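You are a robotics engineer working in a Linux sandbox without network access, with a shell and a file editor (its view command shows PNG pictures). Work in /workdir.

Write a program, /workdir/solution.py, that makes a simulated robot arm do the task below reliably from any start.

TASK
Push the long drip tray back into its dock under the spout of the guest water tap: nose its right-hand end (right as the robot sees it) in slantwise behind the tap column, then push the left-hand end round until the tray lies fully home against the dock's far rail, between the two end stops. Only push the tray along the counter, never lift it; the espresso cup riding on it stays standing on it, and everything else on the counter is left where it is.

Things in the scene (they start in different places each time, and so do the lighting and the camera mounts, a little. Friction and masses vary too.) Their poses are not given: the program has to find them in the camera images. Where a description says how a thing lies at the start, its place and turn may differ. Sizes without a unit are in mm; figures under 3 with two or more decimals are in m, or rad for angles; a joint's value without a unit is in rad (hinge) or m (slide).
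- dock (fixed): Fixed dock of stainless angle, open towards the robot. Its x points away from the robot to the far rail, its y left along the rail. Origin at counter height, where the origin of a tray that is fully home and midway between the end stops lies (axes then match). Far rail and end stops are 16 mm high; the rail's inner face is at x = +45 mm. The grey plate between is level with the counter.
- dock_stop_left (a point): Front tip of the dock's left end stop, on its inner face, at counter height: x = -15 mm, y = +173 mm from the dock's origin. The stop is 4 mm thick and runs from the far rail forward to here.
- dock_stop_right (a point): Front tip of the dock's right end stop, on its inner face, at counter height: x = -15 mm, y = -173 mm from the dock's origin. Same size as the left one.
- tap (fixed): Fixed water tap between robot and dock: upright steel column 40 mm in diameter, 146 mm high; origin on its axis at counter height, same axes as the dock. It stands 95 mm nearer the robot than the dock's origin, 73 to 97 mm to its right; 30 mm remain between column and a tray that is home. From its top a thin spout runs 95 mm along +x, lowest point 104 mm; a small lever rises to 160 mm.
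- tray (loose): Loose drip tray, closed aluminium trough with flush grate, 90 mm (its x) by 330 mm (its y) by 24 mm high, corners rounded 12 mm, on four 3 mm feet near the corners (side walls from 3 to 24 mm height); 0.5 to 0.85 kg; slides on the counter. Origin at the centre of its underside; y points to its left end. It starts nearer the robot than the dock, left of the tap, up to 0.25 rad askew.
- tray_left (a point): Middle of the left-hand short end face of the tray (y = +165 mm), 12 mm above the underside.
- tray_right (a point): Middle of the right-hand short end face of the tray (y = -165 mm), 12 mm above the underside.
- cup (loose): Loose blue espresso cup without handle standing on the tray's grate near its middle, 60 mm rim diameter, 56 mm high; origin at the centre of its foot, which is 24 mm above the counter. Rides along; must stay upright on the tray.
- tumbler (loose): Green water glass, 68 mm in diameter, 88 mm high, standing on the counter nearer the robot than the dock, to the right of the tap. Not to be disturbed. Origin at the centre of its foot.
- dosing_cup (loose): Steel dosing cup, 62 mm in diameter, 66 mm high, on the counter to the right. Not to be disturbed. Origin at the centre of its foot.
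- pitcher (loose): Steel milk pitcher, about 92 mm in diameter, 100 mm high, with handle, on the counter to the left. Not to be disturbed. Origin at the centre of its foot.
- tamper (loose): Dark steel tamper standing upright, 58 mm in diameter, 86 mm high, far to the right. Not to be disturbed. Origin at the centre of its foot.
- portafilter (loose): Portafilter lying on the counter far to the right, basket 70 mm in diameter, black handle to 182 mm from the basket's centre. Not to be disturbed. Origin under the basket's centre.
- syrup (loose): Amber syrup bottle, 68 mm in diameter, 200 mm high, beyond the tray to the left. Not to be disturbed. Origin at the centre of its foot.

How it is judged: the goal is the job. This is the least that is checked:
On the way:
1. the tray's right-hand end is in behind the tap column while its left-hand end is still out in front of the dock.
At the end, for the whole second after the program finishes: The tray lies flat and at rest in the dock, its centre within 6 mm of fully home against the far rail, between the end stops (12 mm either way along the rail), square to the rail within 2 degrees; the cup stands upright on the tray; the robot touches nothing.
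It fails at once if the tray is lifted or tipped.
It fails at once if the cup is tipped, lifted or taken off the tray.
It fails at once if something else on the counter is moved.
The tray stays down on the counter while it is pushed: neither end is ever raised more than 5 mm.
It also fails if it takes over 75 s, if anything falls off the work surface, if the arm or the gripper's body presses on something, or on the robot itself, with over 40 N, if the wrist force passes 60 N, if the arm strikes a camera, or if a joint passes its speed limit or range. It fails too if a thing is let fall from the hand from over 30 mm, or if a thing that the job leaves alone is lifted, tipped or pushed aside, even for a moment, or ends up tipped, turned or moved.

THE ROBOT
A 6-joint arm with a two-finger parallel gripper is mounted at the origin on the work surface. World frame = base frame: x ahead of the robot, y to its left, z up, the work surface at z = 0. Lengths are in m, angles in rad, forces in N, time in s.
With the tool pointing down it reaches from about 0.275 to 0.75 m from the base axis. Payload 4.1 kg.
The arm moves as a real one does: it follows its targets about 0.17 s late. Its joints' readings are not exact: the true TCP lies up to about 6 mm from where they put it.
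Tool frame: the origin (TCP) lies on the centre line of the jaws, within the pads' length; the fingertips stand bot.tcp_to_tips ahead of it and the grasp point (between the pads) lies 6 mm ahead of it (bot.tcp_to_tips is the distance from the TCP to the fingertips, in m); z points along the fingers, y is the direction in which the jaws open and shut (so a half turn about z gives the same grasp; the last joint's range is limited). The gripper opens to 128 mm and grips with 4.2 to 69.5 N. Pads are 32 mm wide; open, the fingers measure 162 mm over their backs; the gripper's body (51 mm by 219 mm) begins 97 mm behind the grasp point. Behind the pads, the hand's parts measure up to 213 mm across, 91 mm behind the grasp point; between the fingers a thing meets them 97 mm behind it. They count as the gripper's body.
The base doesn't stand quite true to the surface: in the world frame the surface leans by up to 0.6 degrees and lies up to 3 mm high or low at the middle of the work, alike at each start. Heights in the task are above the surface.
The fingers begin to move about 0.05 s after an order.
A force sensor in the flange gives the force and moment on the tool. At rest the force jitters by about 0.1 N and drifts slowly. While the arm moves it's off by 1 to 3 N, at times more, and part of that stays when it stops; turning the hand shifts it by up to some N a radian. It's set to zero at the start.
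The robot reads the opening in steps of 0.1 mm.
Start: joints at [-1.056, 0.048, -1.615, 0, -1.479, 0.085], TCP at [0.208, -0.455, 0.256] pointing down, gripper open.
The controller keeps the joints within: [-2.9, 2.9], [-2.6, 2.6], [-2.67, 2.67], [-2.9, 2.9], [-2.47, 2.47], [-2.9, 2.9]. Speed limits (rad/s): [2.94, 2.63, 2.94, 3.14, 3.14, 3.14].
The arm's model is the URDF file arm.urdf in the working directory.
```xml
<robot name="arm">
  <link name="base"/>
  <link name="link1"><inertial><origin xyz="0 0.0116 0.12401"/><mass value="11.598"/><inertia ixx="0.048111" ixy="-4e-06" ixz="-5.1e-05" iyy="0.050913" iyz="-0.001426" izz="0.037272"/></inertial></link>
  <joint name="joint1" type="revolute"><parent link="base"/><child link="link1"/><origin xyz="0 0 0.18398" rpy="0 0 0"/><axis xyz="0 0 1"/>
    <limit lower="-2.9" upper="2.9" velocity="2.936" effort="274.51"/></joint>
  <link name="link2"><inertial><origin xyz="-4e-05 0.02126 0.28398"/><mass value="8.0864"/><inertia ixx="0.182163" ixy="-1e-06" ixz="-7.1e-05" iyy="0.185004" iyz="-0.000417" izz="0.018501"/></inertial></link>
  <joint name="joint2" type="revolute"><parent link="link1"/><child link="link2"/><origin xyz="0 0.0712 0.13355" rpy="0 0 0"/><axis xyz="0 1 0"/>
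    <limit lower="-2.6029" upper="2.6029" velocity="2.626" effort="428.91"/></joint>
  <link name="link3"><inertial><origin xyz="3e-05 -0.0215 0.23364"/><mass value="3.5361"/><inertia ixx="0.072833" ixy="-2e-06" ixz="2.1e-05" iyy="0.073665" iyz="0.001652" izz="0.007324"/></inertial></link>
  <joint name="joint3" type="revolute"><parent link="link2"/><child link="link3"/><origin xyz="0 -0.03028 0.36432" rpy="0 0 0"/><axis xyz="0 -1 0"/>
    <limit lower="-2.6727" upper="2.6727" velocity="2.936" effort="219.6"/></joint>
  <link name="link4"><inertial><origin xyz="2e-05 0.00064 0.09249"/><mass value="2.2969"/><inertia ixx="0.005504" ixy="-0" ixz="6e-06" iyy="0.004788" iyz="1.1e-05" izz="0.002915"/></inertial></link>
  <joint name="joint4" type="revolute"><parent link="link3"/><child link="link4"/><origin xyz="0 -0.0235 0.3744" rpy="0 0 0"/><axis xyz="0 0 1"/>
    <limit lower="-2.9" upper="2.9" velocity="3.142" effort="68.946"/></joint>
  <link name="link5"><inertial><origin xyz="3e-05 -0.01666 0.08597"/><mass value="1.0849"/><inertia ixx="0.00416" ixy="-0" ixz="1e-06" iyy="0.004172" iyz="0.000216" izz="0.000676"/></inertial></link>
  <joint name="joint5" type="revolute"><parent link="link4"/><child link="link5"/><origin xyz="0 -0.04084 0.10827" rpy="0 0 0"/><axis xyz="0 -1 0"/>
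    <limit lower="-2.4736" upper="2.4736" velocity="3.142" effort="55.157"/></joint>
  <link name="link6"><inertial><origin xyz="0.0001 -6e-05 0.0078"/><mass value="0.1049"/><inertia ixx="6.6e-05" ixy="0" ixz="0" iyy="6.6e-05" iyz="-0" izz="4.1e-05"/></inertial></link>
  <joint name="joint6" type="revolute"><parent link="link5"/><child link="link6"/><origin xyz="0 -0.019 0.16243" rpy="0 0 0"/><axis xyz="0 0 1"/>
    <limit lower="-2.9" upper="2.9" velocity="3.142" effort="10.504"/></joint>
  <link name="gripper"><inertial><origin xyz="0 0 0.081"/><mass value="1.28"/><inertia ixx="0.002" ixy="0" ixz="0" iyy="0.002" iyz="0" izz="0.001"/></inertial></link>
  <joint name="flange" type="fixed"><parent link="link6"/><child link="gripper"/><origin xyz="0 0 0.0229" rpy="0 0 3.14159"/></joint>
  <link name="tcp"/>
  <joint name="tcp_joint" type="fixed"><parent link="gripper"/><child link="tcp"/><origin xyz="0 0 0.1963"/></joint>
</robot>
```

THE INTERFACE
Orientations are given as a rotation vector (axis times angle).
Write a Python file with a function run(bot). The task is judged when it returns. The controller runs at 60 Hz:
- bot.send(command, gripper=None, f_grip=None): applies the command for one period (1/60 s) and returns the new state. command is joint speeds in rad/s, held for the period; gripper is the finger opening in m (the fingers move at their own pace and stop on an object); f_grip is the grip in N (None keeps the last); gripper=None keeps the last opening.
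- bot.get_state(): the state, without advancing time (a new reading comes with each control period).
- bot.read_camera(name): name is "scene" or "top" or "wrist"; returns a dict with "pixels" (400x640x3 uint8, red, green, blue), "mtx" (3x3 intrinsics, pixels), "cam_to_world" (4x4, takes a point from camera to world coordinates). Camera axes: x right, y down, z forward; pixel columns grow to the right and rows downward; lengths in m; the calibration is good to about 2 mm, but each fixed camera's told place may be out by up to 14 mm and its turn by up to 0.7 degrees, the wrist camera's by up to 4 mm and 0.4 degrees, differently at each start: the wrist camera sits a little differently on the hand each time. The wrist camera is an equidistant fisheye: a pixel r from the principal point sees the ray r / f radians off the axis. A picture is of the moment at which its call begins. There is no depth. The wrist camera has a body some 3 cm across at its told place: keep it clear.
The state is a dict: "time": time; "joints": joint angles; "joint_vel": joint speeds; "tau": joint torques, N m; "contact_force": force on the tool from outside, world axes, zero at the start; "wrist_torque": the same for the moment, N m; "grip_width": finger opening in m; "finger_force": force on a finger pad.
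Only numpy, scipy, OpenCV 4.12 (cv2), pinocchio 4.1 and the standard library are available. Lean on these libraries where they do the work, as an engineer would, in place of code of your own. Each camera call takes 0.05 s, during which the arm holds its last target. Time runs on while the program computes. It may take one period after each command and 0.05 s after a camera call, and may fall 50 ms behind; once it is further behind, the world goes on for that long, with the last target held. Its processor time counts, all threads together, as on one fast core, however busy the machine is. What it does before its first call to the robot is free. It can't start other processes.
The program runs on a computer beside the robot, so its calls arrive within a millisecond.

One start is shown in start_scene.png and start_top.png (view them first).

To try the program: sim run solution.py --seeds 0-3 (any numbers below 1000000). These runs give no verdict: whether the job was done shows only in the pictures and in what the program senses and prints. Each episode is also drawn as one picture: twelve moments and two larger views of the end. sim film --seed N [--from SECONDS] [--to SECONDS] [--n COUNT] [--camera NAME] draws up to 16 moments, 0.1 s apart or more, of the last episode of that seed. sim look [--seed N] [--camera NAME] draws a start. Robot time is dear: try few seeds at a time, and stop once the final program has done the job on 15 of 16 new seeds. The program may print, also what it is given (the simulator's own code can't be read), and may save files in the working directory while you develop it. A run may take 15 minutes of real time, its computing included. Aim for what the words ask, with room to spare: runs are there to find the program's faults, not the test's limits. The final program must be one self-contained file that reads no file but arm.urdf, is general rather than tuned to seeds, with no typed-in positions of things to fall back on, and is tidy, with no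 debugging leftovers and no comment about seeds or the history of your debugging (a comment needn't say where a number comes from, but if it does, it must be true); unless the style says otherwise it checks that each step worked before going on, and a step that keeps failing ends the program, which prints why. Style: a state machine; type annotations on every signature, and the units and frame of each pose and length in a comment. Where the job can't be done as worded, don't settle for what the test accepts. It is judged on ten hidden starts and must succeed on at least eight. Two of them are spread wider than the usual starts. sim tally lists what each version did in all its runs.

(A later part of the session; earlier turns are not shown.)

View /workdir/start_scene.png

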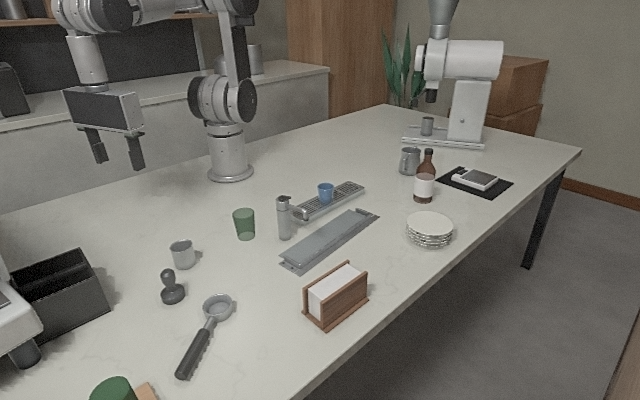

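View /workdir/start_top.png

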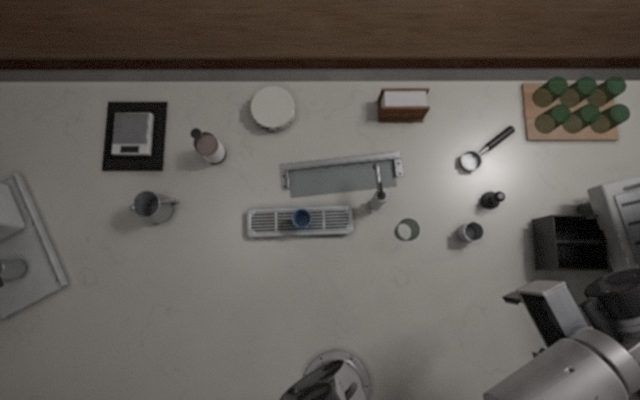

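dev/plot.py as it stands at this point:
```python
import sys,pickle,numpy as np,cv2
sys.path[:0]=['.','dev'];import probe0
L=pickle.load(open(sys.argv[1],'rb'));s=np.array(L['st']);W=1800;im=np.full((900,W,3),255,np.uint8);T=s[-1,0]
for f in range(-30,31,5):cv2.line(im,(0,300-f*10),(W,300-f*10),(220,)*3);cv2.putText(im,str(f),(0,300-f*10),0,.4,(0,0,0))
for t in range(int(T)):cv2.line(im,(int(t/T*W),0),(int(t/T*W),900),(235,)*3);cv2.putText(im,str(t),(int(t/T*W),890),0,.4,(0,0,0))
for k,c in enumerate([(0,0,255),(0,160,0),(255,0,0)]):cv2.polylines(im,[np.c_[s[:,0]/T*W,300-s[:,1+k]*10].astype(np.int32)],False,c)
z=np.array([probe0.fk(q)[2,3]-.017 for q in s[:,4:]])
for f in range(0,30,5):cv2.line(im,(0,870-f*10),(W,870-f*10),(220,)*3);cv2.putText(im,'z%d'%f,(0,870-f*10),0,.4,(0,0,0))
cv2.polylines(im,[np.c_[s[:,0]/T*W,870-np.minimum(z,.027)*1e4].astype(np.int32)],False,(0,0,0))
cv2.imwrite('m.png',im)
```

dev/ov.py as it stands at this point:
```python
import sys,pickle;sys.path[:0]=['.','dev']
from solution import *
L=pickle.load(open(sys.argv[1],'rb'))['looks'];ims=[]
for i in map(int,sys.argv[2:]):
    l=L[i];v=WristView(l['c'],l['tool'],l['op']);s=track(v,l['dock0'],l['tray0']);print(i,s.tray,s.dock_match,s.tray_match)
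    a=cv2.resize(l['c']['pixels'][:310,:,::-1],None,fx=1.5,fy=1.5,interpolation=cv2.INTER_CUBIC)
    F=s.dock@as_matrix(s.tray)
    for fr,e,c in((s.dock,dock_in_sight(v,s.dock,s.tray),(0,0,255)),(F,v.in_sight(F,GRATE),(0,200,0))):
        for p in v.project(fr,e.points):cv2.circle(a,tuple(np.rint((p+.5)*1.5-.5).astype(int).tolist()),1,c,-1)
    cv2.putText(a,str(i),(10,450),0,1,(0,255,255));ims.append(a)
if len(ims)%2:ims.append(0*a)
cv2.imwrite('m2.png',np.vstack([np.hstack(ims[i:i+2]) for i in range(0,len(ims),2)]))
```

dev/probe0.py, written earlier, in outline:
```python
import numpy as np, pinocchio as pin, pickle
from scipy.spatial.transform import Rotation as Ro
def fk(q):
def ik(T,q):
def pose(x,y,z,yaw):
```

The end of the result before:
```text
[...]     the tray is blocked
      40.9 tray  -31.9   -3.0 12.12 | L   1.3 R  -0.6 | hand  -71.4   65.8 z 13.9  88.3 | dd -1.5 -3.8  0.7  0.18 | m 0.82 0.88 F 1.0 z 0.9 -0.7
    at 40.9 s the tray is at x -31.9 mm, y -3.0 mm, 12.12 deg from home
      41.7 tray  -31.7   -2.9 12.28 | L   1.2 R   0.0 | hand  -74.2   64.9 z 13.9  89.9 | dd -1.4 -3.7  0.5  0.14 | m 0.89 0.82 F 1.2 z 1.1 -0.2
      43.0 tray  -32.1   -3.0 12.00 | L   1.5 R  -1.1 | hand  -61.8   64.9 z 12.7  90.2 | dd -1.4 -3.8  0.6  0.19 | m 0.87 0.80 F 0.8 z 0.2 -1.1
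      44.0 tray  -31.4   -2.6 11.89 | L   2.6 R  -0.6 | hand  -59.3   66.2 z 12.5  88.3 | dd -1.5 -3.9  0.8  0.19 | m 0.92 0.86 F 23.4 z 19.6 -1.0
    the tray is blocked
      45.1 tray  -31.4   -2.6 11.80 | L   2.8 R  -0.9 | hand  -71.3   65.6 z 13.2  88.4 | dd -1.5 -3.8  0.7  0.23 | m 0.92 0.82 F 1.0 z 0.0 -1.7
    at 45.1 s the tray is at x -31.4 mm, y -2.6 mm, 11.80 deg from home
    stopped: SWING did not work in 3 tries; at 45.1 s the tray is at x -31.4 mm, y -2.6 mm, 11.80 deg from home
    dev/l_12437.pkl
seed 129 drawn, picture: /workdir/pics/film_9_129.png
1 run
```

```bash
cd /workdir; python3 dev/plot.py dev/l_12437.pkl; python3 dev/ov.py dev/l_86782.pkl 0 1 2 5 8 9 13 15; python3 - <<'E'
import sys,pickle,numpy as np
sys.path[:0]=['.','dev'];import probe0
np.set_printoptions(precision=2,suppress=True,linewidth=200)
s=np.array(pickle.load(open('dev/l_12437.pkl','rb'))['st'])
for a,b in((8.7,10.4),(34.5,35.6)):
  k=s[(s[:,0]>a)&(s[:,0]<b)];P=np.array([(probe0.fk(r[4:])@[0,0,.017,1])[:3] for r in k])
  for r,p in list(zip(k,P))[::3]:print('%.2f'%r[0],r[1:4]-k[0,1:4],(p-P[0])*1e3)
E
```

View /workdir/m.png

View /workdir/m2.png

```text
0 [-0.13196416  0.18020594  0.08671349] 0.4928571428571429 1.0
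1 [-0.12682134  0.19291228  0.06678144] 0.6714285714285714 0.9953271028037384
2 [-0.12784092  0.19666167  0.07135846] 0.8888888888888888 0.9537037037037037
5 [-0.09758731  0.18720896  0.15162323] 0.5151515151515151 0.9458128078817734
8 [-0.07104814  0.17320354  0.22511093] 0.8108108108108109 0.9609756097560975
9 [-0.06434495  0.17001519  0.22291479] 0.36363636363636365 0.9454545454545454
13 [-0.04783826  0.06571109  0.22473634] 0.6590909090909091 0.9811320754716981
15 [-0.03510748  0.01777871  0.22550398] 0.5833333333333334 0.9622641509433962
8.75 [0. 0. 0.] [0. 0. 0.]
8.80 [-0.04  0.07  0.15] [ 0. -0.  0.]
8.85 [-0.09  0.53 -0.24] [0.04 0.01 0.03]
8.90 [-0.17 -0.17 -0.05] [0.1  0.03 0.06]
8.95 [-0.26 -0.02 -0.04] [0.2  0.04 0.13]
9.00 [-0.27 -0.33  0.59] [0.38 0.03 0.23]
9.05 [-0.1  -0.15  0.36] [ 0.61 -0.04  0.32]
9.10 [ 0.42 -0.44  0.45] [ 0.94 -0.17  0.37]
9.15 [-3.65  3.32  2.63] [ 1.09 -0.32  0.34]
9.20 [-7.16  5.42  7.48] [ 1.01 -0.46  0.25]
9.25 [-11.69   7.04  11.1 ] [ 0.91 -0.67  0.14]
9.30 [-11.47   6.35  12.02] [ 1.19 -1.03  0.08]
9.35 [-10.57   4.19   9.57] [ 2.24 -1.57  0.12]
9.40 [-6.63  1.11  3.53] [ 3.86 -2.17  0.23]
9.45 [-2.27 -0.19 -2.51] [ 5.92 -2.83  0.41]
9.50 [-2.85  0.49 -2.09] [ 8.11 -3.6   0.59]
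9.55 [-3.12  0.7  -2.74] [10.39 -4.4   0.77]
9.60 [-2.82  0.94 -3.29] [12.6  -5.24  0.92]
9.65 [-2.17  0.73 -2.51] [14.79 -6.07  0.99]
9.70 [-3.59  0.62 -2.32] [16.89 -6.88  0.99]
9.75 [-3.39  0.19 -1.75] [18.86 -7.66  0.92]
9.80 [-3.01  0.58 -2.96] [20.65 -8.4   0.83]
9.85 [-2.89  0.69 -2.57] [22.25 -9.07  0.74]
9.90 [-3.11  0.75 -2.51] [23.68 -9.66  0.66]
9.95 [-2.74  0.72 -2.55] [ 24.92 -10.18   0.61]
10.00 [-1.8   1.06 -2.81] [ 25.99 -10.61   0.59]
10.05 [-1.97  0.57 -2.67] [ 26.84 -10.94   0.58]
10.10 [-2.07  0.54 -2.15] [ 27.49 -11.19   0.56]
10.15 [-2.82  1.33 -1.41] [ 27.89 -11.36   0.54]
10.20 [-3.56  1.48 -0.16] [ 28.11 -11.46   0.54]
10.25 [-3.8   1.79  0.34] [ 28.25 -11.52   0.53]
10.30 [-4.67  1.46  0.86] [ 28.32 -11.55   0.52]
10.35 [-4.25  1.53  1.21] [ 28.33 -11.57   0.51]
34.52 [0. 0. 0.] [0. 0. 0.]
34.62 [-0.14 -0.39 -0.36] [-0.03 -0.01  0.  ]
34.67 [-0.28 -0.14 -0.53] [-0.03 -0.01  0.  ]
34.72 [ 0.01 -0.07 -0.52] [-0.01 -0.01  0.03]
34.77 [ 0.17 -0.08 -0.76] [ 0.06 -0.01  0.07]
34.82 [ 0.17 -0.2  -0.57] [0.16 0.01 0.15]
34.87 [ 0.11  0.27 -0.57] [0.36 0.03 0.31]
34.92 [ 0.18 -0.4  -0.43] [0.69 0.07 0.52]
34.97 [ 0.18  0.2  -0.66] [1.16 0.12 0.7 ]
35.02 [ 0.26 -0.19 -0.93] [1.74 0.29 0.78]
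35.07 [ 0.32 -0.48 -0.37] [2.46 0.71 0.76]
35.12 [-4.84 -3.91  4.4 ] [2.9  1.08 0.64]
35.17 [-9.2  -6.73 12.25] [2.85 1.19 0.54]
35.22 [-14.13 -10.04  18.22] [2.8  1.3  0.51]
35.27 [-19.37 -13.44  21.17] [2.74 1.41 0.55]
35.32 [-17.31  -9.18  18.52] [3.04 1.76 0.61]
35.37 [-14.8   -8.28  19.57] [3.18 1.84 0.58]
35.42 [-7.44 -4.25 10.6 ] [3.1  1.76 0.53]
35.47 [-3.69 -1.72  5.03] [3.07 1.69 0.49]
35.52 [-0.82 -0.73  1.34] [3.01 1.66 0.48]
```

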